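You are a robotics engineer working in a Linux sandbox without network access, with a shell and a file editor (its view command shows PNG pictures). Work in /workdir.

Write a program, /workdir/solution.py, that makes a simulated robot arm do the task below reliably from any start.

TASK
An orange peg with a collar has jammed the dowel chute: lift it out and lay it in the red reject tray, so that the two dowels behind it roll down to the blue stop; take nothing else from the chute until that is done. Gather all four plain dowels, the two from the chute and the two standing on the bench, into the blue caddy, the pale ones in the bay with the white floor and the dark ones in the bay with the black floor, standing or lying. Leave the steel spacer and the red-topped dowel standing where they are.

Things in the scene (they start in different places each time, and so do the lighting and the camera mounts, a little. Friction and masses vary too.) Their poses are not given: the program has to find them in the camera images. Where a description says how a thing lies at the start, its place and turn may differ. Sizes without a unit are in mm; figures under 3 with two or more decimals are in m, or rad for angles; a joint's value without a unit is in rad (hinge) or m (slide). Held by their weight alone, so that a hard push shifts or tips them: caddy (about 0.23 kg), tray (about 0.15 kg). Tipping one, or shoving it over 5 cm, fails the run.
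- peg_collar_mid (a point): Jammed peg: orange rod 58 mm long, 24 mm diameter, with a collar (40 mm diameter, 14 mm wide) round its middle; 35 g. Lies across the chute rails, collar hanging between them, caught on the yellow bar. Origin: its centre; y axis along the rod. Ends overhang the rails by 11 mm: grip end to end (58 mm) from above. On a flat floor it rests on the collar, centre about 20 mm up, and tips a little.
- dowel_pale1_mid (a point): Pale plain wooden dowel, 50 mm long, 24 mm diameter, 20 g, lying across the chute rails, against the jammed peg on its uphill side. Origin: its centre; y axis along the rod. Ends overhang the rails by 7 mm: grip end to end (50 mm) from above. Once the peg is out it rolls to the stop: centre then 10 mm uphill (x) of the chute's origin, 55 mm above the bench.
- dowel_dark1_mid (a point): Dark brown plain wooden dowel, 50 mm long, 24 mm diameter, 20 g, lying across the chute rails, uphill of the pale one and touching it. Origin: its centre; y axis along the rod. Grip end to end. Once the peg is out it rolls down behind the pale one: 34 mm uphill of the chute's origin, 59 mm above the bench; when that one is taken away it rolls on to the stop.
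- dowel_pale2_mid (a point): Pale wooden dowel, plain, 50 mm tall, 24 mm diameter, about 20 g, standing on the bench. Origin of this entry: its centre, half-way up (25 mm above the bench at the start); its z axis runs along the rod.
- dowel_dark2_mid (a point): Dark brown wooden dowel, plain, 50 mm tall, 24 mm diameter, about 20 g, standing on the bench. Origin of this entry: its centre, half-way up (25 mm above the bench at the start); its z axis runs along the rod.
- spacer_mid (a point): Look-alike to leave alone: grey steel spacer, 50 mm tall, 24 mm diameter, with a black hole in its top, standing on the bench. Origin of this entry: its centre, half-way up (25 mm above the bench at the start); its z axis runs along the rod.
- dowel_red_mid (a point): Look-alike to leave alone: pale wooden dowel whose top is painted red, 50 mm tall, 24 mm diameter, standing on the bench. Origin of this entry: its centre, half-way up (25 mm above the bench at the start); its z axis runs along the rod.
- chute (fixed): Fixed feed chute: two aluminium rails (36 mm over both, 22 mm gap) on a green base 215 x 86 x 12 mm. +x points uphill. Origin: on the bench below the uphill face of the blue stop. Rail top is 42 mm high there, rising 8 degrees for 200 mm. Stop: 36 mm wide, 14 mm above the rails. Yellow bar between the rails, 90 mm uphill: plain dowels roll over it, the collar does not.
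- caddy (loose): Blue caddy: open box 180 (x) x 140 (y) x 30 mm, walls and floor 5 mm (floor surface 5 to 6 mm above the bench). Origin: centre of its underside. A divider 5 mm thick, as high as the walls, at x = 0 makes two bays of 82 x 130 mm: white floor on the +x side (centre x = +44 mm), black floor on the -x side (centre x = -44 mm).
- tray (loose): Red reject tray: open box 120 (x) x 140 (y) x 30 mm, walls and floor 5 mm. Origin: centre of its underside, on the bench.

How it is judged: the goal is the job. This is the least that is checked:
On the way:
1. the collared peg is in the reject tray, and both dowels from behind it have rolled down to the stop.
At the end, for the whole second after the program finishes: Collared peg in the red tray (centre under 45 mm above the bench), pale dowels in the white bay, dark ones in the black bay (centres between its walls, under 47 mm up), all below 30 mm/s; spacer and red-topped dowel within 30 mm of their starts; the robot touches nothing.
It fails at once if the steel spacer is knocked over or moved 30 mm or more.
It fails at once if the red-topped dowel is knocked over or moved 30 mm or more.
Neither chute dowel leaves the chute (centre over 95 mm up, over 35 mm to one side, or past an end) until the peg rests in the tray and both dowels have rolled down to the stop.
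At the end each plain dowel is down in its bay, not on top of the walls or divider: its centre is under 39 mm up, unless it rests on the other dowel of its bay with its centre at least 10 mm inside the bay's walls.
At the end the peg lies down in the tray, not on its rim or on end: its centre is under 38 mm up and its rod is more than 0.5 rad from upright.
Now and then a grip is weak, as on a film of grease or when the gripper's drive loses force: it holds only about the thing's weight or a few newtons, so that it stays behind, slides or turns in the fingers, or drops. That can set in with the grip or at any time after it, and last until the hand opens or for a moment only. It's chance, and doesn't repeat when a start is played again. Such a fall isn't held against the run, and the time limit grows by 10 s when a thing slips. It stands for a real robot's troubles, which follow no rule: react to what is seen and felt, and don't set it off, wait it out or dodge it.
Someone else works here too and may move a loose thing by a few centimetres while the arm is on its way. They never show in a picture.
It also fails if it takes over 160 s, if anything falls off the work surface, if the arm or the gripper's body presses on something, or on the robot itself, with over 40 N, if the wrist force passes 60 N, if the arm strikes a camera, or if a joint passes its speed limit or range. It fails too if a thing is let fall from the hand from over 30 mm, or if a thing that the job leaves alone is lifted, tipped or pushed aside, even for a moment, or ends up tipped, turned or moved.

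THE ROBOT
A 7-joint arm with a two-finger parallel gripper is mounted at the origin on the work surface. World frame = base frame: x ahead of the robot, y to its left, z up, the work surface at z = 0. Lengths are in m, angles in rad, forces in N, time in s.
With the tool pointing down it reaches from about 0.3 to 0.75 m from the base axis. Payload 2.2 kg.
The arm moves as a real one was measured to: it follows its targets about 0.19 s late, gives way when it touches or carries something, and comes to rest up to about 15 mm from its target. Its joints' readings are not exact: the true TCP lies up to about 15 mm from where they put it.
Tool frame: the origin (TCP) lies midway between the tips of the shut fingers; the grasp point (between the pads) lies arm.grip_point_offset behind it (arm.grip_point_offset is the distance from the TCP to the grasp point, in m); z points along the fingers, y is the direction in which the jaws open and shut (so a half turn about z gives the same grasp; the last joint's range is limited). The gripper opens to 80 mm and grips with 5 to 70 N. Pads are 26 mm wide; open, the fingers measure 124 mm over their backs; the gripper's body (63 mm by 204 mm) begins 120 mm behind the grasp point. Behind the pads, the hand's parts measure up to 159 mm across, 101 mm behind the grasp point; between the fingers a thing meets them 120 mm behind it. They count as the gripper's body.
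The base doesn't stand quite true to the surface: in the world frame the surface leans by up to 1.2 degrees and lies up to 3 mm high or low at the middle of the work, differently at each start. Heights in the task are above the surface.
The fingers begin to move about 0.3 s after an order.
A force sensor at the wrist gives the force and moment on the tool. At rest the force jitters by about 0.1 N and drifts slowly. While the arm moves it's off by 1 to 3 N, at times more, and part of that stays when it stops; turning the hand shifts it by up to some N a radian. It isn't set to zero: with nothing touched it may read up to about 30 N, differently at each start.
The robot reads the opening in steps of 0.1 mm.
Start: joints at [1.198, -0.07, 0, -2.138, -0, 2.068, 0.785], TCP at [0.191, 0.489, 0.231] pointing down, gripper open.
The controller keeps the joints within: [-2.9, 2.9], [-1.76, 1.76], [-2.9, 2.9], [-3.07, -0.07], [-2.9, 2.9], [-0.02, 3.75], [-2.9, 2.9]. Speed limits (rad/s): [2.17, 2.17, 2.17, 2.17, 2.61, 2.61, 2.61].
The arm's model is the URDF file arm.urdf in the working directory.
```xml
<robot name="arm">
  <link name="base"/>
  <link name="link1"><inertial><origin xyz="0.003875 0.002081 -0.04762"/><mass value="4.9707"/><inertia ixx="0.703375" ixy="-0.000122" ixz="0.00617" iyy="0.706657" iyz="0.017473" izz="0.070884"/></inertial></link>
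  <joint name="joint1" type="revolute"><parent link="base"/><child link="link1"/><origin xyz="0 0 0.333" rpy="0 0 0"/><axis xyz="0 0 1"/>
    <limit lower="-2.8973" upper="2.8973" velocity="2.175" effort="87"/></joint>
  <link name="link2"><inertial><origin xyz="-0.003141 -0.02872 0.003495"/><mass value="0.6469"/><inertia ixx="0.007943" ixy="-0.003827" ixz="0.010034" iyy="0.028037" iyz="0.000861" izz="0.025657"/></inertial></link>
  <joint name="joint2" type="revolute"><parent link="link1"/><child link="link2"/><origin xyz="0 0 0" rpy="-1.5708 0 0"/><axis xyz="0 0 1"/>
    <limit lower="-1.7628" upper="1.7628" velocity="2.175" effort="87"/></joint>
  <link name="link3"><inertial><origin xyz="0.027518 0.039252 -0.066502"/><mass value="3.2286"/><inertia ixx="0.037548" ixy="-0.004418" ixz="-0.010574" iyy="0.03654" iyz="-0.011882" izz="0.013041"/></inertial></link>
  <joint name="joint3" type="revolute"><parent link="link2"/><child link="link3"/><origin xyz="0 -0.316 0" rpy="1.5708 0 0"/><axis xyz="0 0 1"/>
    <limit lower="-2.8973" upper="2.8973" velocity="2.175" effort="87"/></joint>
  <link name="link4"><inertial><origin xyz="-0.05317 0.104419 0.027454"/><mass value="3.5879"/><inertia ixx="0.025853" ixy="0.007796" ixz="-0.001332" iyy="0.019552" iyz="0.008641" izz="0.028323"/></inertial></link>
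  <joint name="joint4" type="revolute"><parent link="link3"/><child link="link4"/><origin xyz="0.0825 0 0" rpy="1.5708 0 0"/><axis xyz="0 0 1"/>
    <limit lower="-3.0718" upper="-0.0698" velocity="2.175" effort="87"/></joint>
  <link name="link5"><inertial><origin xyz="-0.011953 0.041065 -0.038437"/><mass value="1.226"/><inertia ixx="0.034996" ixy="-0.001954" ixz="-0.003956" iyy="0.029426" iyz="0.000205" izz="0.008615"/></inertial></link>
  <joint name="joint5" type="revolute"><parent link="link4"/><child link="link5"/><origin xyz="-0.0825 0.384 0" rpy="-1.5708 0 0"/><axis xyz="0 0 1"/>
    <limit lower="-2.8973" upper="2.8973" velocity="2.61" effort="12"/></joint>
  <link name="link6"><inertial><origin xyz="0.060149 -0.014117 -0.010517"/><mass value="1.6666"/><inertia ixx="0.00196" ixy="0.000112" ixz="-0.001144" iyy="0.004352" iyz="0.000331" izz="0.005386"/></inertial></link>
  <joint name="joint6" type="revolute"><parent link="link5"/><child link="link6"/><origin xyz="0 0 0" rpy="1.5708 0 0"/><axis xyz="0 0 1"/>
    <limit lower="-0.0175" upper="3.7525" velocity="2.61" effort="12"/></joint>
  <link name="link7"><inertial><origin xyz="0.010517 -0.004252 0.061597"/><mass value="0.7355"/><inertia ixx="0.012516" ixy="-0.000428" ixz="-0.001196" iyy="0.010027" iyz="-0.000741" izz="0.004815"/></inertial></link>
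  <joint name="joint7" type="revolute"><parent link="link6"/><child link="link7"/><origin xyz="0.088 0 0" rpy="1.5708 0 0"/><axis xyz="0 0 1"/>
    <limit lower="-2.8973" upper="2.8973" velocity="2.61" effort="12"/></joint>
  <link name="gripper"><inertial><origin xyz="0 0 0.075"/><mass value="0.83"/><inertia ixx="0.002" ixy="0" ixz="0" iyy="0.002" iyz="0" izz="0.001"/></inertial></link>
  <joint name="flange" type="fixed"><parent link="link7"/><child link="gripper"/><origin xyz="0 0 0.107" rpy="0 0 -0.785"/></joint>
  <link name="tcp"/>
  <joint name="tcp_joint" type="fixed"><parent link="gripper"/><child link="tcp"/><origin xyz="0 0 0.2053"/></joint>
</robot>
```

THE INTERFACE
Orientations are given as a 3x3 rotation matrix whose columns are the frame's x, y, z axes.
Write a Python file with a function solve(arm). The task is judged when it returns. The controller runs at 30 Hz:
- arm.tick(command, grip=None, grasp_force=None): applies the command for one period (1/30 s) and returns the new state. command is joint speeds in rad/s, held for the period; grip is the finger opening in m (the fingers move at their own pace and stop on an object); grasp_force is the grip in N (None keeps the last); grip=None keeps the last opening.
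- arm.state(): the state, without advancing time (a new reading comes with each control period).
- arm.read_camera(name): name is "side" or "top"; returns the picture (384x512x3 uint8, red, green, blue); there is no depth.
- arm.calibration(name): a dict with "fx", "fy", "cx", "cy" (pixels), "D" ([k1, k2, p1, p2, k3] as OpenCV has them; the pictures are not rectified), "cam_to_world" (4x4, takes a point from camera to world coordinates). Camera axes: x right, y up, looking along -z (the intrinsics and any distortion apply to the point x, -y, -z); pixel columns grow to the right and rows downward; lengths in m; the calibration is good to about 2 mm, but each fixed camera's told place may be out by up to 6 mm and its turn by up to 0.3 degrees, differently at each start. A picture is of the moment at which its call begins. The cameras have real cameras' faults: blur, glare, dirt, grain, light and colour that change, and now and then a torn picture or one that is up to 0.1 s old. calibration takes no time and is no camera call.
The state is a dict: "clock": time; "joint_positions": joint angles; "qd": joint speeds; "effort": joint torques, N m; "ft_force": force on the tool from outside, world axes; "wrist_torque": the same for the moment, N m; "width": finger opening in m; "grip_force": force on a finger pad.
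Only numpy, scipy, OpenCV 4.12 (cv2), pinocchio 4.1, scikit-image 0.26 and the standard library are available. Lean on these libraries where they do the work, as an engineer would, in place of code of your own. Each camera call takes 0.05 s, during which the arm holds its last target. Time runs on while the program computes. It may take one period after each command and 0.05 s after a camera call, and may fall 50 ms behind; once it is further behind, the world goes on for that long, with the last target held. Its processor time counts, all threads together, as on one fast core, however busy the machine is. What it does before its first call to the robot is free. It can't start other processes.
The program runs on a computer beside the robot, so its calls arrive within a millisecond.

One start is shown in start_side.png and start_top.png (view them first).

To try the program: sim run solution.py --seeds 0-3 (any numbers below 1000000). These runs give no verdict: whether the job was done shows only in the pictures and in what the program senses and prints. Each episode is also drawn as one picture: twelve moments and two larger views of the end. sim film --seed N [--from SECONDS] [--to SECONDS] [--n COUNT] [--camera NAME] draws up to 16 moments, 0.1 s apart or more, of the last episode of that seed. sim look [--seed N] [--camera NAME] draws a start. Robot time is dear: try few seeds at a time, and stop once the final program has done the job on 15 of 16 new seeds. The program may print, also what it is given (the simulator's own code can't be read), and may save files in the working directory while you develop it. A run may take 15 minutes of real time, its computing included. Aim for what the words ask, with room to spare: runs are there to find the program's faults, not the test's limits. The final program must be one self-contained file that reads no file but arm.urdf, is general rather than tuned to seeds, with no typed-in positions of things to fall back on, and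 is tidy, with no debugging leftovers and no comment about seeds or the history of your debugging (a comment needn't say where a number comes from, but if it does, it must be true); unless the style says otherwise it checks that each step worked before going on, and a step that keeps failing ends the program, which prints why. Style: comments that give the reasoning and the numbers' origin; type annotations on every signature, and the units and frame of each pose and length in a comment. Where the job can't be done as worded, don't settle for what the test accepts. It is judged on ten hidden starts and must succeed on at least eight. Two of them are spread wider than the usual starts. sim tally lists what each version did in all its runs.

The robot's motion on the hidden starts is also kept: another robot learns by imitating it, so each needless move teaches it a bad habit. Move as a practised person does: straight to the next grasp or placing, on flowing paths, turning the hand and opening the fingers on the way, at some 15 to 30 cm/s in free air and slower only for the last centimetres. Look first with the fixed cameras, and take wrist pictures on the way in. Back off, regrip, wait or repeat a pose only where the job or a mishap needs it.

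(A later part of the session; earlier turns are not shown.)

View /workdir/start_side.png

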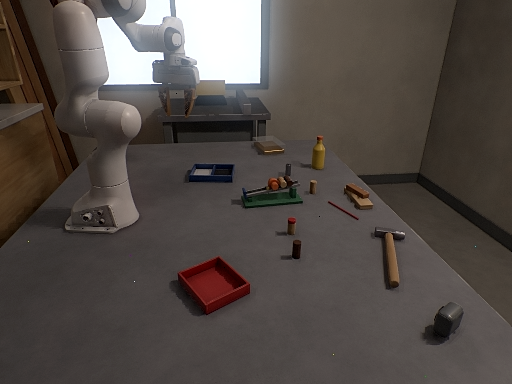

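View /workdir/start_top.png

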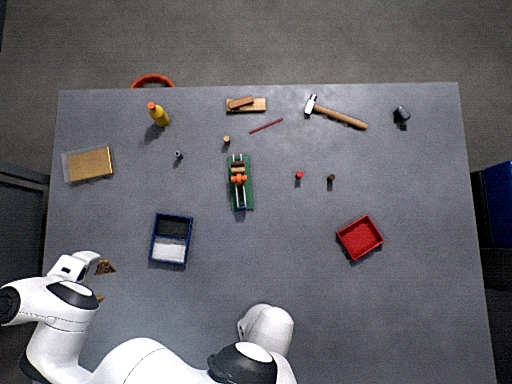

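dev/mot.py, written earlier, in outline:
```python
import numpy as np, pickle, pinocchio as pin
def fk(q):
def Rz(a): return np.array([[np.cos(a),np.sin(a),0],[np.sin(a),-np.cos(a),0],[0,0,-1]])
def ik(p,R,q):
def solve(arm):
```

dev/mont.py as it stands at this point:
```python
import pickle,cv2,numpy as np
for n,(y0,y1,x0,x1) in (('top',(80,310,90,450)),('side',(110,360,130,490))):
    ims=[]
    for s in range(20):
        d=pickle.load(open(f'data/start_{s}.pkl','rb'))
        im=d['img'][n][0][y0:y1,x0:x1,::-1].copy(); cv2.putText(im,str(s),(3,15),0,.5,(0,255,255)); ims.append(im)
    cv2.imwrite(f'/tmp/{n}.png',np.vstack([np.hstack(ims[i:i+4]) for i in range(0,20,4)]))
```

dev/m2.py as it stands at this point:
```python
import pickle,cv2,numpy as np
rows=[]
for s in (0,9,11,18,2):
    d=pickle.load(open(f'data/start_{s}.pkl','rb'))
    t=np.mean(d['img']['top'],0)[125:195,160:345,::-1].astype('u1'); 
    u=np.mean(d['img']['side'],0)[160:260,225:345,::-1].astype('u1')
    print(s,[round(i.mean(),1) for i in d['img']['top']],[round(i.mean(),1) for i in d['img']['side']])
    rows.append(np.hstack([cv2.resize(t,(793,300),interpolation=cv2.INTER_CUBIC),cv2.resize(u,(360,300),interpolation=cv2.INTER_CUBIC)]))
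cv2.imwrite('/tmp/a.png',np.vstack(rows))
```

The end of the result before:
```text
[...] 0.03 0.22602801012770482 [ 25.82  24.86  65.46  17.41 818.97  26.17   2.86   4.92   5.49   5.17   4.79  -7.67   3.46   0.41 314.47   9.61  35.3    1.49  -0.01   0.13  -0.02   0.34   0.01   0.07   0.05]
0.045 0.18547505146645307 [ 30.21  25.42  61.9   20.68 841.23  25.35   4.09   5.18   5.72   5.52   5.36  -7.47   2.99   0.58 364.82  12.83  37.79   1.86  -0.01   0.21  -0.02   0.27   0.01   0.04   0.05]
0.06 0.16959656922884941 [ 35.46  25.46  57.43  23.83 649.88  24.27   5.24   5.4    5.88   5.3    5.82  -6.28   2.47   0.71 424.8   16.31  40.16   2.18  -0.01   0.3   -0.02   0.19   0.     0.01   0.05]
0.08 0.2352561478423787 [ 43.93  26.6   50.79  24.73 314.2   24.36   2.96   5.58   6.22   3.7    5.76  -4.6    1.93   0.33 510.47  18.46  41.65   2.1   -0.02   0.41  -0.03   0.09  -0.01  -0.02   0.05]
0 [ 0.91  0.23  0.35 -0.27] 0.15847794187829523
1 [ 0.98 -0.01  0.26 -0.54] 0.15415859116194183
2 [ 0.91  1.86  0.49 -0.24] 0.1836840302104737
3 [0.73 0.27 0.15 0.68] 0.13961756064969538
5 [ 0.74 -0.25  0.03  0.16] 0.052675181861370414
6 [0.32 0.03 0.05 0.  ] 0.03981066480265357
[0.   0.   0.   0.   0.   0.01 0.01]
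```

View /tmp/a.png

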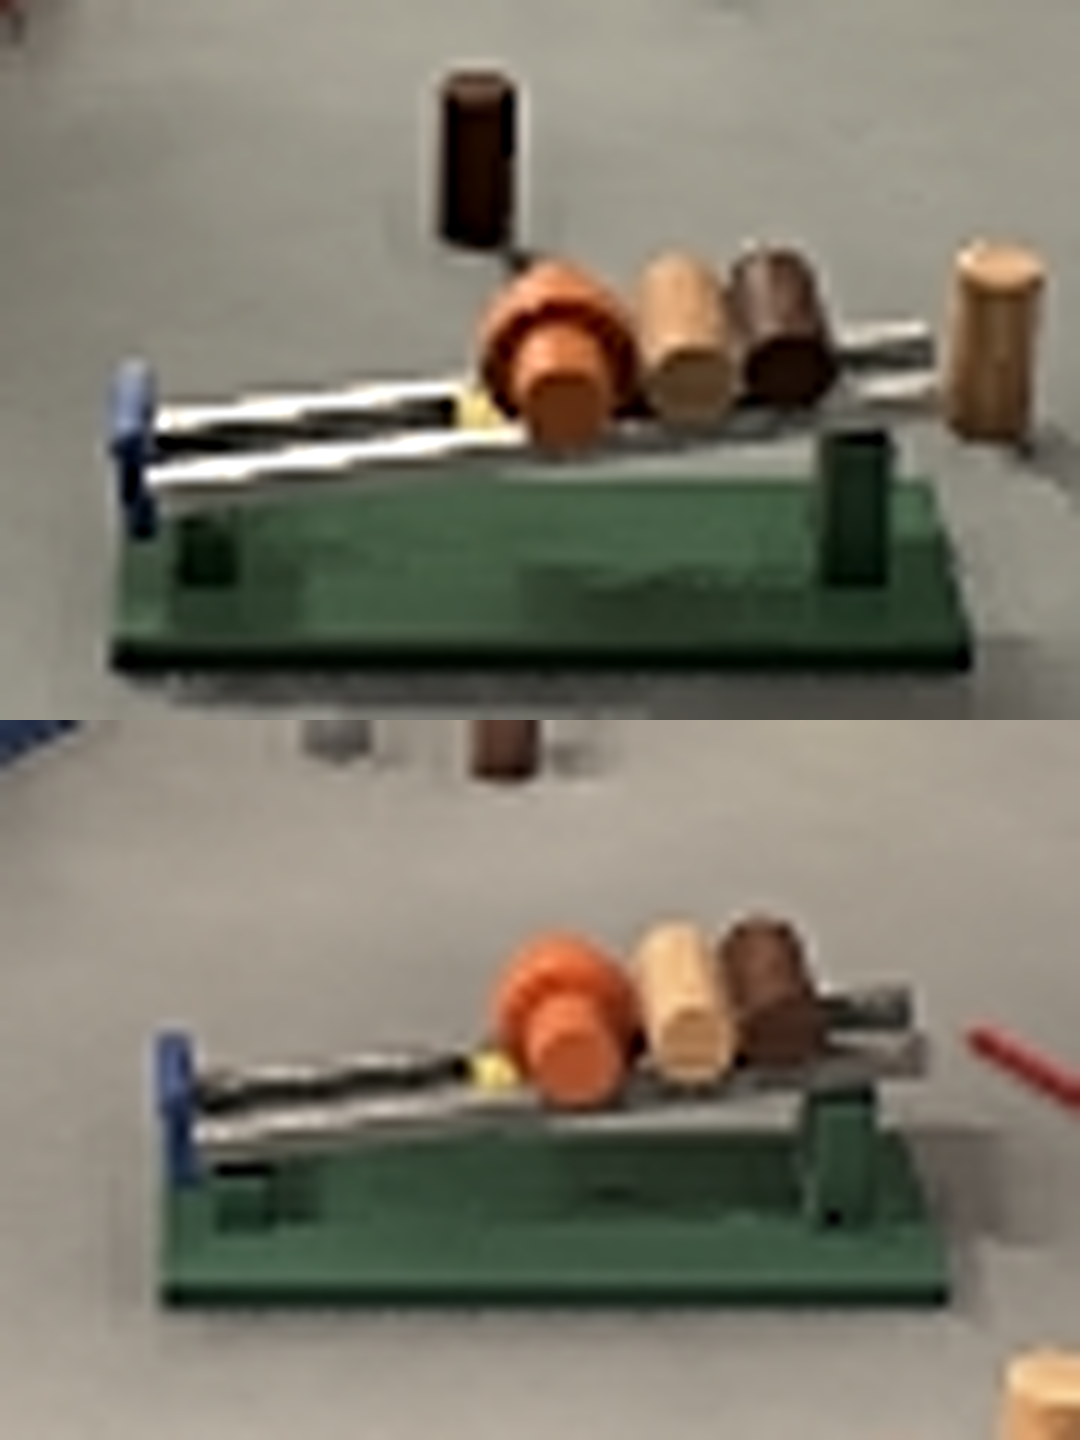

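```bash
cd /workdir; cat > dev/servo.py <<'E'
import sys;sys.path.insert(0,'dev')
from mot import *
np.set_printoptions(precision=1,suppress=True,linewidth=200)
G=m.getFrameId('gripper');D2=m.createData()
class Sim:
    def __init__(s,q,delay=.04): s.q=q.copy();s.v=np.zeros(7);s.qt=q.copy();s.buf=[q.copy()]*int(delay*600);s.t=0;s.z=np.zeros(7)
    def run(s,T):
        M=pin.crba(m,D2,s.q);M=np.triu(M)+np.triu(M,1).T+np.diag([.3,.3,.3,.2,.07,.07,.07]);J=pin.computeFrameJacobian(m,D2,s.q,G,pin.LOCAL_WORLD_ALIGNED)
        K=np.diag([40,30,50,25,35,25,10.])+J.T@np.diag([400]*3+[15]*3)@J;B=np.diag([4,6,5,5,3,2,1.])+J.T@np.diag([37]*3+[2]*3)@J;Mi=np.linalg.inv(M+B/600)
        for i in range(round(T*600)):
            s.buf.append(s.qt.copy());u=s.buf.pop(0)
            s.z=np.clip(s.z+s.v/600/1e-4,-1,1)
            s.v+=Mi@(K@(u-s.q)-B@s.v-np.array([.91,.98,.91,.73,.8,.74,.32])*s.z-np.array([-.27,-.54,-.24,.68,0,.16,0]))/600;s.q+=s.v/600
        s.t+=T
if __name__=='__main__':
    L=pickle.load(open('data/mot_1.pkl','rb'))['log'];q0=L[0][2]['joint_positions']
    for dl in(.01,.025,.04,.055):
        s=Sim(q0,dl);s.t=.1;e=[]
        for k,qt,st in L:
            if st['clock']-s.t>.05:s.run(st['clock']-s.t-1/30)
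            s.qt=qt;s.run(1/30);e.append(fk(s.q)[0]-fk(st['joint_positions'])[0])
        print(dl,np.std(e,0)*1e3)
    q0=ik(np.array([.4,.25,.03]),Rz(0),ik(np.array([.3,.4,.1]),Rz(.6),q0))
    def S(u):u=np.clip(u,0,1);return u**3*(10-15*u+6*u*u)
    def ref(t):return np.array([.4,.25,.03,0])+S((t-.5)/.9)*np.array([0,0,.1,0])+S((t-.9)/2.2)*np.array([.2,-.3,0,.7])+S((t-2.7)/1.1)*np.array([0,0,-.08,0])
    for lead,acc,kp,ki in((0,0,0,0),(.19,0,0,2),(.19,0,1,3),(.17,.02,1,3),(.17,.02,1,5),(.17,.02,1.5,5),(.15,.02,1,4),(.17,.02,2,6),(.17,.02,.7,3),(.17,.012,1,4)):
        s=Sim(q0);qr=q0;I=0;E=[];k=0
        while s.t<4.6:
            f=lambda t:ik(ref(t)[:3],Rz(ref(t)[3]),qr)
            qr=f(s.t);a=f(s.t+.05);b=f(s.t-.05);e=qr-s.q;I=I+e/30*ki
            E.append(np.r_[s.t,(fk(s.q)[0]-ref(s.t)[:3])*1e3])
            s.qt=qr+lead*(a-b)/.1+acc*(a+b-2*qr)/.0025+kp*e+I;s.run(1/30);k+=1
            if k in(50,70):s.run(.05)
        E=np.array(E);print(lead,acc,kp,ki,'max',abs(E[:,1:]).max(0),'desc',abs(E[E[:,0]>3.2,1:]).max(0),'end',abs(E[E[:,0]>3.8,1:]).max(0),E[-1,1:])
E
python3 dev/servo.py
```

```text
0.01 [7.4 9.3 1.7]
0.025 [6.1 7.6 1.4]
0.04 [4.8 6.  1.1]
0.055 [3.5 4.3 0.8]
0 0 0 0 max [34.7 43.1 48.2] desc [ 8.   3.1 26.5] end [5.6 2.9 1.9] [-5.3  2.8 -1.7]
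0.19 0 0 2 max [11.1 13.7 26.2] desc [ 4.3  5.7 12.8] end [4.3 3.9 8.7] [3.8 0.1 2.7]
0.19 0 1 3 max [ 7.4 10.6 17.5] desc [3.  3.8 7.8] end [0.8 1.4 1.5] [0.7 0.4 0.3]
0.17 0.02 1 3 max [3.9 4.8 7.3] desc [1.8 0.4 2.6] end [0.7 0.2 1.6] [ 0.2  0.  -0.2]
0.17 0.02 1 5 max [4.2 5.6 7.1] desc [2.1 1.3 3.3] end [1.  1.  1.9] [-0.5 -0.2 -0.9]
0.17 0.02 1.5 5 max [4.3 4.8 6.6] desc [2.5 0.7 2.8] end [0.5 0.2 0.7] [ 0.5 -0.1 -0.6]
0.15 0.02 1 4 max [4.9 4.3 7.9] desc [2.7 1.5 2.4] end [0.6 1.2 1.3] [-0.2 -1.  -1.1]
0.17 0.02 2 6 max [ 5.2 12.   6.1] desc [ 3.1 12.   3.4] end [ 2.4 12.   1.4] [ -1.1 -12.   -0.5]
0.17 0.02 0.7 3 max [3.3 4.7 7.8] desc [1.9 1.1 2.4] end [1.4 0.5 1.5] [ 0.4 -0.4 -0.8]
0.17 0.012 1 4 max [ 5.   7.2 10.2] desc [1.4 0.8 4.8] end [1.2 0.4 0.8] [ 0.6 -0.  -0.6]
```

```bash
cd /workdir; sed -i 's/for dl in(.01,.025,.04,.055)/for dl in(.07,.08,.09,.1,.11)/; s/delay=.04/delay=.09/; s/for lead,acc,kp,ki in(.*/for lead,acc,kp,ki in((.19,.02,0,2),(.19,.025,.3,2),(.19,.025,.5,2),(.21,.025,.5,3),(.21,.025,.3,3),(.21,.025,1,3),(.21,.025,.5,4),(.19,.025,.5,4),(.21,.025,0,3)):/' dev/servo.py; python3 dev/servo.py
```

```text
0.07 [2.3 2.8 0.6]
0.08 [1.7 1.8 0.6]
0.09 [1.5 1.1 0.6]
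0.1 [1.7 1.3 0.7]
0.11 [2.4 2.2 0.9]
0.19 0.02 0 2 max [11.1  8.1 17.9] desc [3.5 1.7 6.9] end [3.5 1.7 5.7] [ 0.5 -1.4 -0.6]
0.19 0.025 0.3 2 max [ 6.9  6.6 14.5] desc [3.4 2.4 4.3] end [3.4 2.4 4.1] [ 1.1 -2.1 -0.9]
0.19 0.025 0.5 2 max [ 6.9  6.3 14. ] desc [2.8 2.8 4. ] end [2.8 2.7 3.5] [ 1.5 -1.3 -1.2]
0.21 0.025 0.5 3 max [ 8.7  8.2 15.1] desc [3.  1.  6.2] end [3.  1.  2.6] [ 0.6 -0.7 -0.2]
0.21 0.025 0.3 3 max [ 8.8  8.4 15.1] desc [3.5 0.5 6.8] end [3.5 0.5 2.4] [ 0.5 -0.3 -0.5]
0.21 0.025 1 3 max [10.5 11.7 15.8] desc [2.7 7.1 4. ] end [2.7 2.6 1.6] [ 0.3 -1.1 -1.4]
0.21 0.025 0.5 4 max [ 9.9 10.  17.8] desc [3.1 0.3 7.6] end [3.1 0.3 3.9] [-1.7  0.1 -1.3]
0.19 0.025 0.5 4 max [ 9.4  7.7 15.4] desc [3.1 1.6 6.2] end [2.6 1.2 2.8] [-0.1  0.2 -0.1]
0.21 0.025 0 3 max [ 9.1  9.6 15.3] desc [3.6 1.2 6.8] end [3.6 1.2 2.8] [-0.7 -0.8 -0.6]
```

```bash
cd /workdir; cat > dev/servo2.py <<'E'
import sys;sys.path.insert(0,'dev')
from servo import *
q0=np.array([1.198,-.07,0,-2.138,0,2.068,.785])
q0=ik(np.array([.4,.25,.03]),Rz(0),ik(np.array([.3,.4,.1]),Rz(.6),q0))
def S(u):u=np.clip(u,0,1);return u**3*(10-15*u+6*u*u)
def ref(t):return np.array([.4,.25,.03,0])+S((t-.5)/.9)*np.array([0,0,.1,0])+S((t-.9)/2.2)*np.array([.2,-.3,0,.7])+S((t-2.7)/1.1)*np.array([0,0,-.08,0])
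for dl,lead,fr,kp,ki in((.19,0,0,.5,3),(.19,0,1,.5,2),(.11,.1,0,.5,3),(.11,.1,1,.5,3),(.11,.1,1,.5,2),(.11,.1,.7,.5,2.5),(.11,.1,1,.3,1.5),(.11,-1,1,.5,2),(.11,-1,.8,.5,2),(.11,-1,.8,.5,3),(.11,-1,0,.5,3)):
    s=Sim(q0);qr=q0;I=0;E=[];k=0
    while s.t<4.6:
        f=lambda t:ik(ref(t)[:3],Rz(ref(t)[3]),qr)
        qr=f(s.t);a=f(s.t+.03);v=(a-qr)/.03;e=f(s.t-dl)-s.q;I=I+e/30*ki
        J=pin.computeFrameJacobian(m,D2,qr,G,pin.LOCAL_WORLD_ALIGNED)
        K=np.diag([40,30,50,25,35,25,10.])+J.T@np.diag([400]*3+[15]*3)@J;B=np.diag([4,6,5,5,3,2,1.])+J.T@np.diag([37]*3+[2]*3)@J
        E.append(np.r_[s.t-dl,(fk(s.q)[0]-ref(s.t-dl)[:3])*1e3])
        s.qt=qr+(lead*v if lead>=0 else np.linalg.solve(K,B@v))+fr*np.linalg.solve(K,np.array([.91,.98,.91,.73,.8,.74,.32])*np.tanh(v/.02))+kp*e+I;s.run(1/30);k+=1
        if k in(50,70):s.run(.05)
    E=np.array(E);print(dl,lead,fr,kp,ki,'max',abs(E[:,1:]).max(0),'desc',abs(E[E[:,0]>3.2,1:]).max(0),'end',abs(E[E[:,0]>3.8,1:]).max(0),E[-1,1:])
E
python3 dev/servo2.py
```

```text
0.19 0 0 0.5 3 max [12.5  5.9 17.6] desc [2.4 1.3 7.8] end [2.4 1.3 5.1] [ 2.1 -0.6 -0.6]
0.19 0 1 0.5 2 max [ 7.2  6.  12. ] desc [2.1 0.7 6.4] end [1.9 0.7 4. ] [ 1.8 -0.7 -0.5]
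0.11 0.1 0 0.5 3 max [10.3  7.4 17.7] desc [2.2 0.3 7.5] end [2.2 0.3 2.9] [ 1.  -0.2 -0.5]
0.11 0.1 1 0.5 3 max [ 7.5  6.2 16. ] desc [3.9 2.6 6.5] end [3.9 2.1 2.4] [1.8 0.1 1.3]
0.11 0.1 1 0.5 2 max [ 7.4  6.4 13.7] desc [2.9 1.3 6.2] end [2.9 1.2 3.5] [2.7 0.9 0.4]
0.11 0.1 0.7 0.5 2.5 max [ 8.3  6.3 15.2] desc [2.5 1.1 6.4] end [2.5 0.9 3.2] [2.4 0.7 0.6]
0.11 0.1 1 0.3 1.5 max [ 7.5  6.5 13. ] desc [2.7 0.6 6.8] end [2.7 0.5 4.9] [ 2.7  0.3 -0.6]
0.11 -1 1 0.5 2 max [ 6.3  5.7 13.1] desc [2.2 0.9 6.1] end [2.2 0.7 2.7] [1.9 0.5 1.1]
0.11 -1 0.8 0.5 2 max [ 6.7  5.7 13.2] desc [1.9 0.3 6.1] end [1.9 0.2 2.6] [1.8 0.  0.8]
0.11 -1 0.8 0.5 3 max [ 7.4  5.8 15.2] desc [3.  1.8 7.1] end [3.  1.4 2.4] [1.9 0.7 1.7]
0.11 -1 0 0.5 3 max [ 8.8  5.8 16.4] desc [2.8 0.7 7.9] end [2.8 0.3 2. ] [-0.   0.  -0.8]
```

```bash
cd /workdir; cat > dev/p1.py <<'E'
"""Clear the jammed dowel chute and sort the plain dowels into the caddy.

Things are found by drawing a model of each into the two fixed cameras' pictures
and moving it until it fits. The hand is sighted in the same pictures as it works,
which takes out the errors of the joint readings and of the cameras' told poses.

Units are m, rad, s and N unless a comment says otherwise. Frames:
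  base   the robot's own frame, in which the URDF and the cameras' poses are given;
  bench  nearly the base frame, but with z = 0 on the leaning work surface.
A "pose" is a 4x4 matrix from a thing's own frame to the bench frame. A "spot" is
(x, y, z, yaw) of the downward-pointing TCP in the bench frame, yaw being the heading
of the tool's x axis. Pixels are (column, row) in the undistorted picture.
Sizes come from the task's description unless they are marked as measured.
"""
from __future__ import annotations

from collections import deque
from collections.abc import Callable, Iterator, Sequence
from dataclasses import dataclass, field
from itertools import product
from typing import Any

import cv2
import numpy as np
import pinocchio as pin
from scipy.optimize import least_squares
from scipy.spatial import ConvexHull

Array = np.ndarray
Window = tuple[int, int, int, int]  # left, top, right, bottom, in pixels

# ------------------------------------------------------------------ geometry

RADIUS = 0.012          # of every rod, m
COLLAR_RADIUS = 0.020   # m
WALL = 0.005            # thickness of the boxes' walls and floors, m
RIM = 0.030             # height of the boxes, m
SLOPE = np.radians(8)   # of the rails
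RAIL_HEIGHT = 0.042     # at the stop, m
RAIL_LENGTH = 0.200     # m
JAM = 0.112             # the jammed peg's distance up the rails from the stop, m, measured


def make_pose(position: Sequence[float], turn: Sequence[float] = (0, 0, 0)) -> Array:
    """4x4 transform from a position (m) and a rotation vector (rad)."""
    pose = np.eye(4)
    pose[:3, :3] = pin.exp3(np.array(turn, float))
    pose[:3, 3] = position
    return pose


def transform(pose: Array, points: Array | Sequence[float]) -> Array:
    """Take points (m) from a thing's own frame to the frame its pose is given in."""
    return np.asarray(points) @ pose[:3, :3].T + pose[:3, 3]


def heading(pose: Array) -> float:
    """Yaw of a pose's x axis, rad."""
    return float(np.arctan2(pose[1, 0], pose[0, 0]))


def ramp(value: Array | float, zero: float, one: float) -> Array:
    """A soft threshold: 0 at `zero`, 1 at `one`, constant beyond them."""
    return np.clip((value - zero) / (one - zero), 0, 1)


RAILS = make_pose((0, 0, RAIL_HEIGHT), (0, -SLOPE, 0))  # x up the rail tops -> chute frame
UPRIGHT = make_pose((0, 0, 0), (np.pi / 2, 0, 0))       # stands a rod (own y axis) on end


@dataclass
class Solid:
    """A convex part of one colour: corners (m) and face planes in its owner's frame."""

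    paint: str
    corners: Array
    planes: Array

    def moved(self, pose: Array) -> Solid:
        return Solid(self.paint, transform(pose, self.corners), self.planes @ np.linalg.inv(pose))


def hull(paint: str, corners: Sequence[Sequence[float]]) -> Solid:
    points = np.array(corners, float)
    return Solid(paint, points, np.unique(ConvexHull(points).equations.round(7), axis=0))


def block(paint: str, xs: Sequence[float], ys: Sequence[float], zs: Sequence[float]) -> Solid:
    """A box between the given limits (m) on each axis."""
    return hull(paint, list(product(xs, ys, zs)))


def rod(paint: str, radius: float, ends: Sequence[float]) -> Solid:
    """A cylinder along y between the given ends (m)."""
    angles = np.linspace(0, 2 * np.pi, 16, endpoint=False)
    return hull(paint, [(radius * np.cos(a), y, radius * np.sin(a)) for a in angles for y in ends])


def walls(paint: str, x: float, y: float) -> list[Solid]:
    """The four walls of an open box with half sizes x and y (m)."""
    return [wall for s in (-1, 1) for wall in (
        block(paint, (s * x, s * (x - WALL)), (-y, y), (0, RIM)),
        block(paint, (-x, x), (s * y, s * (y - WALL)), (0, RIM)))]


def chute_model(b0: float=-0.0085, th: float=0.008, st: float=0.007, p0: float=.018, p1: float=.181, pw: float=.008, bar: float=.089) -> list[Solid]:
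    return [block("green", (b0, b0+.215), (-0.043, 0.043), (0, 0.012)),
              block("post", (p0-pw, p0+pw), (-0.018, 0.018), (0.012, 0.030)),
              block("post", (p1-pw, p1+pw), (-0.018, 0.018), (0.012, 0.055)),
              block("rail", (0, RAIL_LENGTH), (0.011, 0.018), (-th, 0)).moved(RAILS),
              block("rail", (0, RAIL_LENGTH), (-0.018, -0.011), (-th, 0)).moved(RAILS),
              block("yellow", (bar-.004, bar+.004), (-0.011, 0.011), (-0.008, -0.001)).moved(RAILS),
              block("blue", (-st, 0), (-0.018, 0.018), (-0.014, 0.014)).moved(RAILS)]


# Every rod has its origin at its centre and its y axis along it.
MODELS = {
    "peg": [rod("orange", RADIUS, (-0.029, 0.029)), rod("collar", COLLAR_RADIUS, (-0.007, 0.007))],
    "pale": [rod("pale", RADIUS, (-0.025, 0.025))],
    "dark": [rod("dark", RADIUS, (-0.025, 0.025))],
    "spacer": [rod("steel", RADIUS, (-0.025, 0.025)), rod("hole", 0.006, (0.02, 0.0255))],
    "red-top": [rod("pale", RADIUS, (-0.025, 0.015)), rod("red", RADIUS, (0.015, 0.025))],
    "tray": walls("red", 0.06, 0.07) + [block("floor", (-0.055, 0.055), (-0.065, 0.065), (0, WALL))],
    "caddy": walls("blue", 0.09, 0.07) + [
        block("blue", (-WALL / 2, WALL / 2), (-0.065, 0.065), (0, RIM)),
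        block("white", (0, 0.085), (-0.065, 0.065), (0, WALL)),
        block("black", (-0.085, 0), (-0.065, 0.065), (0, WALL))],
    "chute": chute_model(),
}

# ------------------------------------------------------------------- cameras


class Camera:
    """A fixed camera as a pinhole; `to_camera` takes bench points to OpenCV's camera axes."""

    SIZE = (512, 384)  # pixels

    def __init__(self, name: str, told: dict[str, Any]) -> None:
        self.name = name
        self.matrix = np.array([[told["fx"], 0, told["cx"]], [0, told["fy"], told["cy"]], [0, 0, 1]])
        self.maps = cv2.initUndistortRectifyMap(
            self.matrix, np.array(told["D"], float), None, self.matrix, self.SIZE, cv2.CV_16SC2)
        self.place(np.diag([1.0, -1, -1, 1]) @ np.linalg.inv(told["cam_to_world"]))

    def place(self, to_camera: Array) -> None:
        self.to_camera = to_camera
        self.eye = np.linalg.inv(to_camera)[:3, 3]  # bench frame, m
        self.projection = self.matrix @ to_camera[:3]
        self.to_ray = np.linalg.inv(self.projection[:, :3])

    def depth(self, points: Array) -> Array:
        """Distance (m) of bench points along the optical axis."""
        return transform(self.to_camera, points)[..., 2]

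    def project(self, points: Array) -> Array:
        """Pixels of bench points (m)."""
        scaled = transform(self.projection, points)
        return scaled[..., :2] / scaled[..., 2:]

    def at_height(self, pixel: Sequence[float], height: float) -> Array:
        """The bench point (m) at the given height that a pixel shows."""
        ray = self.to_ray @ (*pixel, 1)
        return self.eye + ray * (height - self.eye[2]) / ray[2]

    def window(self, model: Sequence[Solid], pose: Array, margin: int) -> Window:
        """A box round a model's image, `margin` pixels wider on each side."""
        pixels = self.project(transform(pose, np.vstack([solid.corners for solid in model])))
        low, high = np.floor(pixels.min(0)) - margin, np.ceil(pixels.max(0)) + margin + 1
        return int(low[0]), int(low[1]), int(high[0]), int(high[1])


def crop(image: Array, window: Window) -> Array:
    """Cut a window out, with zeros where it overhangs the picture."""
    left, top, right, bottom = window
    return cv2.warpAffine(image, np.array([[1.0, 0, -left], [0, 1, -top]]),
                          (right - left, bottom - top), flags=cv2.INTER_NEAREST)


def blur(image: Array, sigma: float) -> Array:
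    return cv2.GaussianBlur(image, (0, 0), sigma)


def cast(camera: Camera, model: Sequence[Solid], pose: Array, window: Window,
         fine: int) -> tuple[Array, Array]:
    """Cast fine x fine rays a pixel: the face each hits (from 1; 0 for none) and 1/depth (1/m)."""
    left, top, right, bottom = window
    columns = (left - 0.5 + (np.arange((right - left) * fine) + 0.5) / fine).astype(np.float32)
    rows = (top - 0.5 + (np.arange((bottom - top) * fine) + 0.5) / fine).astype(np.float32)
    faces = np.zeros((len(rows), len(columns)), int)
    nearness = np.zeros(faces.shape, np.float32)
    to_own, first = np.linalg.inv(pose), 1
    for solid in model:
        pixels = camera.project(transform(pose, solid.corners))
        low, high = pixels.min(0), pixels.max(0)
        across = slice(*np.searchsorted(columns, (low[0], high[0])))
        down = slice(*np.searchsorted(rows, (low[1], high[1])))
        planes = solid.planes @ to_own
        eye_height = planes[:, :3] @ camera.eye + planes[:, 3]
        front = eye_height > 0
        # On a plane 1/depth is linear in the pixel. A ray is inside a convex solid
        # from the last plane that faces the eye to the first that faces away.
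        a, b, c = (-planes[:, :3] @ camera.to_ray / eye_height[:, None]).astype(np.float32).T[..., None, None]
        meets = (a * columns[across] + c) + b * rows[down, None]
        entry = meets[front].min(0)
        hit = (entry > meets[~front].max(0)) & (entry > nearness[down, across])
        nearness[down, across][hit] = entry[hit]
        faces[down, across][hit] = first + np.flatnonzero(front)[meets[front][:, hit].argmin(0)]
        first += len(planes)
    return faces, nearness


def draw(camera: Camera, model: Sequence[Solid], pose: Array, window: Window,
         fine: int) -> tuple[dict[str, Array], Array]:
    """A model as the lens blurs it: for each paint four layers, and 1/depth (1/m) times cover.

    The layers are the share of each pixel covered, and that times the face's normal, so
    that a paint's colour and shading under any light are a linear mix of them.
    """
    faces, nearness = cast(camera, model, pose, window, fine)
    paints = np.array([""] + [solid.paint for solid in model for _ in solid.planes])
    table = np.vstack([np.zeros(3)] + [solid.planes[:, :3] for solid in model])
    table = np.c_[np.ones(len(table)), table].astype(np.float32)
    size = (window[2] - window[0], window[3] - window[1])

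    def shrink(image: Array) -> Array:
        return blur(cv2.resize(image, size, interpolation=cv2.INTER_AREA), LENS_BLUR)

    layers = {paint: shrink(np.take(table * (paints == paint)[:, None], faces, axis=0))
              for paint in dict.fromkeys(solid.paint for solid in model)}
    return layers, shrink(nearness)


LENS_BLUR = 0.75


class View:
    """One picture, undistorted and scaled so that the bench is a grey of brightness 1."""

    def __init__(self, camera: Camera, picture: Array) -> None:
        self.camera = camera
        image = blur(cv2.remap(picture, *camera.maps, cv2.INTER_LINEAR).astype(np.float32), 0.6)
        # Most of what the arm can reach is bare bench, so the median there is its colour.
        grid = np.mgrid[0.3:0.75:16j, -0.5:0.5:24j, 0:1].reshape(3, -1).T
        columns, rows = np.clip(camera.project(grid), 0, np.subtract(camera.SIZE, 1)).astype(int).T
        bench = np.maximum(np.median(image[rows, columns], axis=0), 1)
        self.image = cv2.transform(image, np.diag(1 / bench))
        self.clear = np.ones(image.shape[:2], np.float32)  # 0 where the robot is in the way


def fit(views: Sequence[View], model: Sequence[Solid], pose: Array, freedoms: Array,
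        usable: Callable[[View, Window], Array], rounds: int = 4) -> tuple[Array, float]:
    misfit = 0
    for _ in range(rounds):
        normal, pull, misfit = np.eye(len(freedoms)), np.zeros(len(freedoms)), 0
        for view in views:
            camera = view.camera
            window = camera.window(model, pose, 5)
            image, weight = crop(view.image, window), usable(view, window)
            layers, nearness = draw(camera, model, pose, window, 3 if weight.size > 2500 else 4)
            basis = np.dstack(list(layers.values()))
            cover = basis[..., ::4].sum(2)
            outside = (cover < 0.03) * (weight + np.float32(0.01))
            behind = blur(image * outside[..., None], 1.5) / (blur(outside, 1.5)[..., None] + 1e-9)
            behind *= (1 - cover)[..., None]
            used = (cover >= 0.03) & (weight > 0.5)
            if used.sum() < 20:
                continue
            known = basis[used].astype(float)
            ridge = np.diag(np.tile([1e-3, 0.5, 0.5, 0.5], len(layers)))
            colours = np.linalg.solve(known.T @ known + ridge, known.T @ (image - behind)[used])
            drawn = basis @ colours.astype(np.float32) + behind
            error = (image - drawn)[used]
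            rows, columns = np.nonzero(used)
            pixels = np.c_[columns + window[0], rows + window[1]]
            points = camera.eye + np.c_[pixels, np.ones(len(rows))] @ camera.to_ray.T * (cover[used] / nearness[used])[:, None]
            flow = np.array([camera.project(points + 0.01 * (f[:3] + np.cross(f[3:], points - pose[:3, 3]))) - pixels for f in freedoms]) / 0.01
            down, across = np.gradient(drawn, axis=(0, 1))
            slopes = -(flow[..., :1] * across[used] + flow[..., 1:] * down[used])
            square = (error ** 2).sum(1)
            trust = 1 / (square + 3 * np.median(square) + 0.003)
            flat = (slopes * trust[:, None]).reshape(len(freedoms), -1)
            normal += flat @ slopes.reshape(len(freedoms), -1).T
            pull += flat @ error.ravel()
            misfit += np.log(np.mean(square))
            fit.last = (image, drawn)
        step = np.linalg.solve(normal, pull) @ freedoms
        turned = make_pose(pose[:3, 3] + step[:3], step[3:])
        turned[:3, :3] = turned[:3, :3] @ pose[:3, :3]
        pose = turned
    return pose, misfit
E
cat > dev/t1.py <<'E'
import sys;sys.path.insert(0,'dev')
from p1 import *
import p1,pickle,time
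np.set_printoptions(precision=1,suppress=True,linewidth=200)
PL=np.diag([.01,.01,.01,.1,.1,.1])[[0,1,5]]
us=lambda v,w:crop(v.clear,w)
def loaded(jam=JAM,**k):
    return chute_model(**k)+[s.moved(RAILS@make_pose((jam+d,0,RADIUS))) for n,d in(('peg',0),('pale',.032),('dark',.056)) for s in MODELS[n]]
def load(s):
    d=pickle.load(open(f'data/start_{s}.pkl','rb'))
    return [View(Camera(n,d['cal'][n]),np.median(d['img'][n],0).astype('u1')) for n in('top','side')]
if __name__=='__main__':
  out=[];P={}
  for s in range(20):
    V=load(s);h=cv2.cvtColor(V[0].image,cv2.COLOR_RGB2HSV)
    g=((abs(h[...,0]-140)<40)&(h[...,1]>.1)).astype('f4');g[:120]=0;g[250:]=0;g[:,:180]=0;g[:,330:]=0
    b=cv2.blur(g,(25,57));c=cv2.minMaxLoc(b)[3];p=V[0].camera.at_height(c,.012)
    pose=make_pose((p[0]-.1,p[1],0));t=time.time()
    a,_=fit(V[:1],loaded(),pose,PL,us,25);i1=fit.last;t=time.time()-t;b,_=fit(V[1:],loaded(),a,PL,us,15);i2=fit.last
    P[s]=(a,b);print(s,a[:2,3]*1e3,(b-a)[:2,3]*1e3,np.degrees([heading(a),heading(b)]),'%.1f ms'%(t*40),end=' | ')
    for v,pp in zip(V,(a,b)):
        w=v.camera.window(loaded(),pp,3);L,_=draw(v.camera,loaded(),pp,w,3);im=crop(v.image,w)
        for n in('collar','pale','dark','green'):
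            k=L[n][...,0]>.7;c=cv2.cvtColor(im[k].mean(0)[None,None],cv2.COLOR_RGB2HSV)[0,0];print('%3.0f %.2f %.2f'%tuple(c),end=' | ')
    print()
    if s<12: out.append(np.hstack([cv2.resize(np.clip(x[...,::-1]*130,0,255).astype('u1'),sz,interpolation=cv2.INTER_CUBIC) for x,sz in zip(i1+i2,[(130,220)]*2+[(270,220)]*2)]))
  cv2.imwrite('/tmp/a.png',np.hstack([np.vstack(out[:6]),np.vstack(out[6:])]));pickle.dump(P,open('data/chutes.pkl','wb'))
E
OMP_NUM_THREADS=1 python3 dev/t1.py
```

View /tmp/a.png

```text
0 [ 429.7 -119.6] [-6.5 -4.1] [-8.7 -8.3] 5.3 ms |  24 0.74 1.39 |  28 0.49 1.18 |  18 0.51 0.44 | 140 0.38 0.47 |  17 0.61 0.95 |  26 0.39 1.00 |  17 0.28 0.54 | 135 0.26 0.50 | 
1 [455.3  25.5] [  4.3 -19.8] [7.6 6.7] 4.5 ms |  36 0.57 1.40 |  48 0.24 1.29 |  25 0.30 0.62 | 146 0.41 0.66 |  19 0.59 1.16 |  38 0.34 1.34 |  27 0.20 0.65 | 142 0.34 0.65 | 
2 [463.4  84.3] [2. 5.] [-7.1 -6.3] 4.5 ms |  24 0.79 1.69 |  34 0.50 1.66 |  21 0.66 0.40 | 141 0.48 0.42 |  17 0.53 0.84 |  33 0.32 0.93 |   9 0.19 0.50 | 142 0.10 0.72 | 
3 [437.6 -23.8] [ -5.  -16.2] [1.  3.3] 5.2 ms |  23 0.77 1.35 |  39 0.43 1.22 |  20 0.49 0.54 | 139 0.40 0.46 |  15 0.64 0.75 |  32 0.40 0.91 |  19 0.27 0.54 | 120 0.19 0.52 | 
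4 [475.5  61.7] [-1.6 -2.6] [-7.5 -8.4] 5.0 ms |  20 0.75 1.35 |  31 0.51 1.12 |  19 0.53 0.44 | 136 0.42 0.49 |  21 0.73 1.06 |  35 0.40 1.17 |  23 0.49 0.56 | 118 0.35 0.52 | 
5 [473.1 122.7] [-2.1  8.4] [-4.  -3.5] 5.0 ms |  27 0.60 1.21 |  39 0.29 1.10 |  24 0.29 0.55 | 152 0.38 0.59 |  18 0.61 0.89 |  50 0.23 0.90 |  19 0.25 0.51 | 141 0.26 0.62 | 
6 [ 470.4 -128.6] [1.8 9.9] [-2.2 -3.1] 5.7 ms |  25 0.73 1.36 |  32 0.46 1.10 |  22 0.36 0.49 | 144 0.43 0.50 |  18 0.74 0.87 |  35 0.44 1.02 |  21 0.50 0.37 | 141 0.49 0.45 | 
7 [517.4  66.1] [1.1 7. ] [-5.1 -4. ] 4.1 ms |  26 0.67 1.25 |  32 0.54 1.13 |  22 0.43 0.55 | 140 0.32 0.45 |  22 0.62 0.84 |  33 0.39 0.91 |  17 0.34 0.50 | 139 0.27 0.50 | 
8 [489.3  73.6] [ -2.8 -10. ] [4.8 4.8] 4.3 ms |  22 0.81 1.54 |  28 0.55 1.23 |  10 0.84 0.27 | 132 0.40 0.42 |  22 0.70 1.31 |  29 0.40 1.24 |  18 0.35 0.57 | 143 0.32 0.59 | 
9 [528.7 -66.4] [-10.1  -5.8] [4.7 4.9] 4.4 ms |  47 0.44 1.00 |  44 0.17 0.94 |  16 0.46 0.54 | 151 0.31 0.68 |  17 0.57 0.96 |  27 0.36 0.92 |  10 0.16 0.59 | 150 0.29 0.54 | 
10 [524.5 -26.8] [-3.5  7.1] [-6.4 -7. ] 4.7 ms |  27 0.68 1.41 |  44 0.41 1.21 |  16 0.41 0.50 | 143 0.39 0.53 |  16 0.59 1.15 |  31 0.39 1.11 |  15 0.18 0.57 | 144 0.28 0.58 | 
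11 [478.6 -45.7] [ 5.6 -0.6] [-7.3 -6.1] 4.6 ms |  43 0.12 1.00 |  28 0.06 0.96 |  26 0.08 0.84 | 164 0.21 0.80 |  17 0.69 1.13 |  28 0.38 1.14 |  19 0.37 0.52 | 147 0.30 0.48 | 
12 [537.   89.1] [-3.8 -4.5] [-5.3 -2.9] 4.4 ms |  25 0.76 1.32 |  30 0.48 1.16 |  18 0.56 0.37 | 143 0.39 0.49 |  22 0.79 1.10 |  30 0.38 1.07 |  22 0.34 0.46 | 148 0.37 0.64 | 
13 [453.4  34.3] [-9.1 -2.5] [-4.1 -5.7] 4.1 ms |  20 0.79 1.53 |  28 0.53 1.27 |  13 0.49 0.48 | 144 0.46 0.46 |  15 0.60 0.82 |  29 0.37 0.90 |  17 0.23 0.55 | 140 0.19 0.63 | 
14 [517.  116.9] [ -5.5 -19.9] [6.5 8.3] 4.2 ms |  23 0.71 1.26 |  33 0.44 1.00 |  23 0.28 0.36 | 151 0.35 0.47 |  18 0.65 0.99 |  31 0.30 1.07 | 358 0.14 0.55 | 147 0.28 0.54 | 
15 [476.8 142.1] [  1.4 -11.7] [-8.  -8.4] 4.4 ms |  19 0.77 1.31 |  28 0.49 1.16 |  17 0.72 0.29 | 154 0.34 0.60 |  16 0.59 1.16 |  30 0.36 1.18 |  18 0.49 0.52 | 155 0.26 0.68 | 
16 [544.7  65. ] [ 3.7 -1.3] [-2.9 -1.1] 5.7 ms |  20 0.76 1.30 |  29 0.50 1.05 |  16 0.58 0.44 | 139 0.32 0.52 |  19 0.74 1.16 |  32 0.36 1.15 |  18 0.47 0.57 | 137 0.34 0.56 | 
17 [506.   37.6] [ 2.  -6.8] [-2.5 -1.1] 4.7 ms |  21 0.74 1.28 |  37 0.42 1.08 |  18 0.49 0.49 | 147 0.43 0.40 |  11 0.64 0.89 |  31 0.40 1.05 |  16 0.32 0.53 | 120 0.21 0.49 | 
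18 [441.9 -20.2] [-1.9  5.5] [-7.3 -5.1] 4.9 ms |  38 0.47 0.97 |  37 0.41 0.78 |  18 0.29 0.52 | 151 0.32 0.55 |  18 0.56 0.92 |  35 0.33 0.82 |  17 0.20 0.52 | 150 0.28 0.51 | 
19 [533.   16.2] [ -4.6 -13.7] [-7.6 -5.8] 4.6 ms |  18 0.82 1.56 |  28 0.60 1.26 |  14 0.66 0.41 | 147 0.39 0.54 |  18 0.74 1.28 |  28 0.44 1.18 |  13 0.35 0.64 | 148 0.31 0.71 |
```

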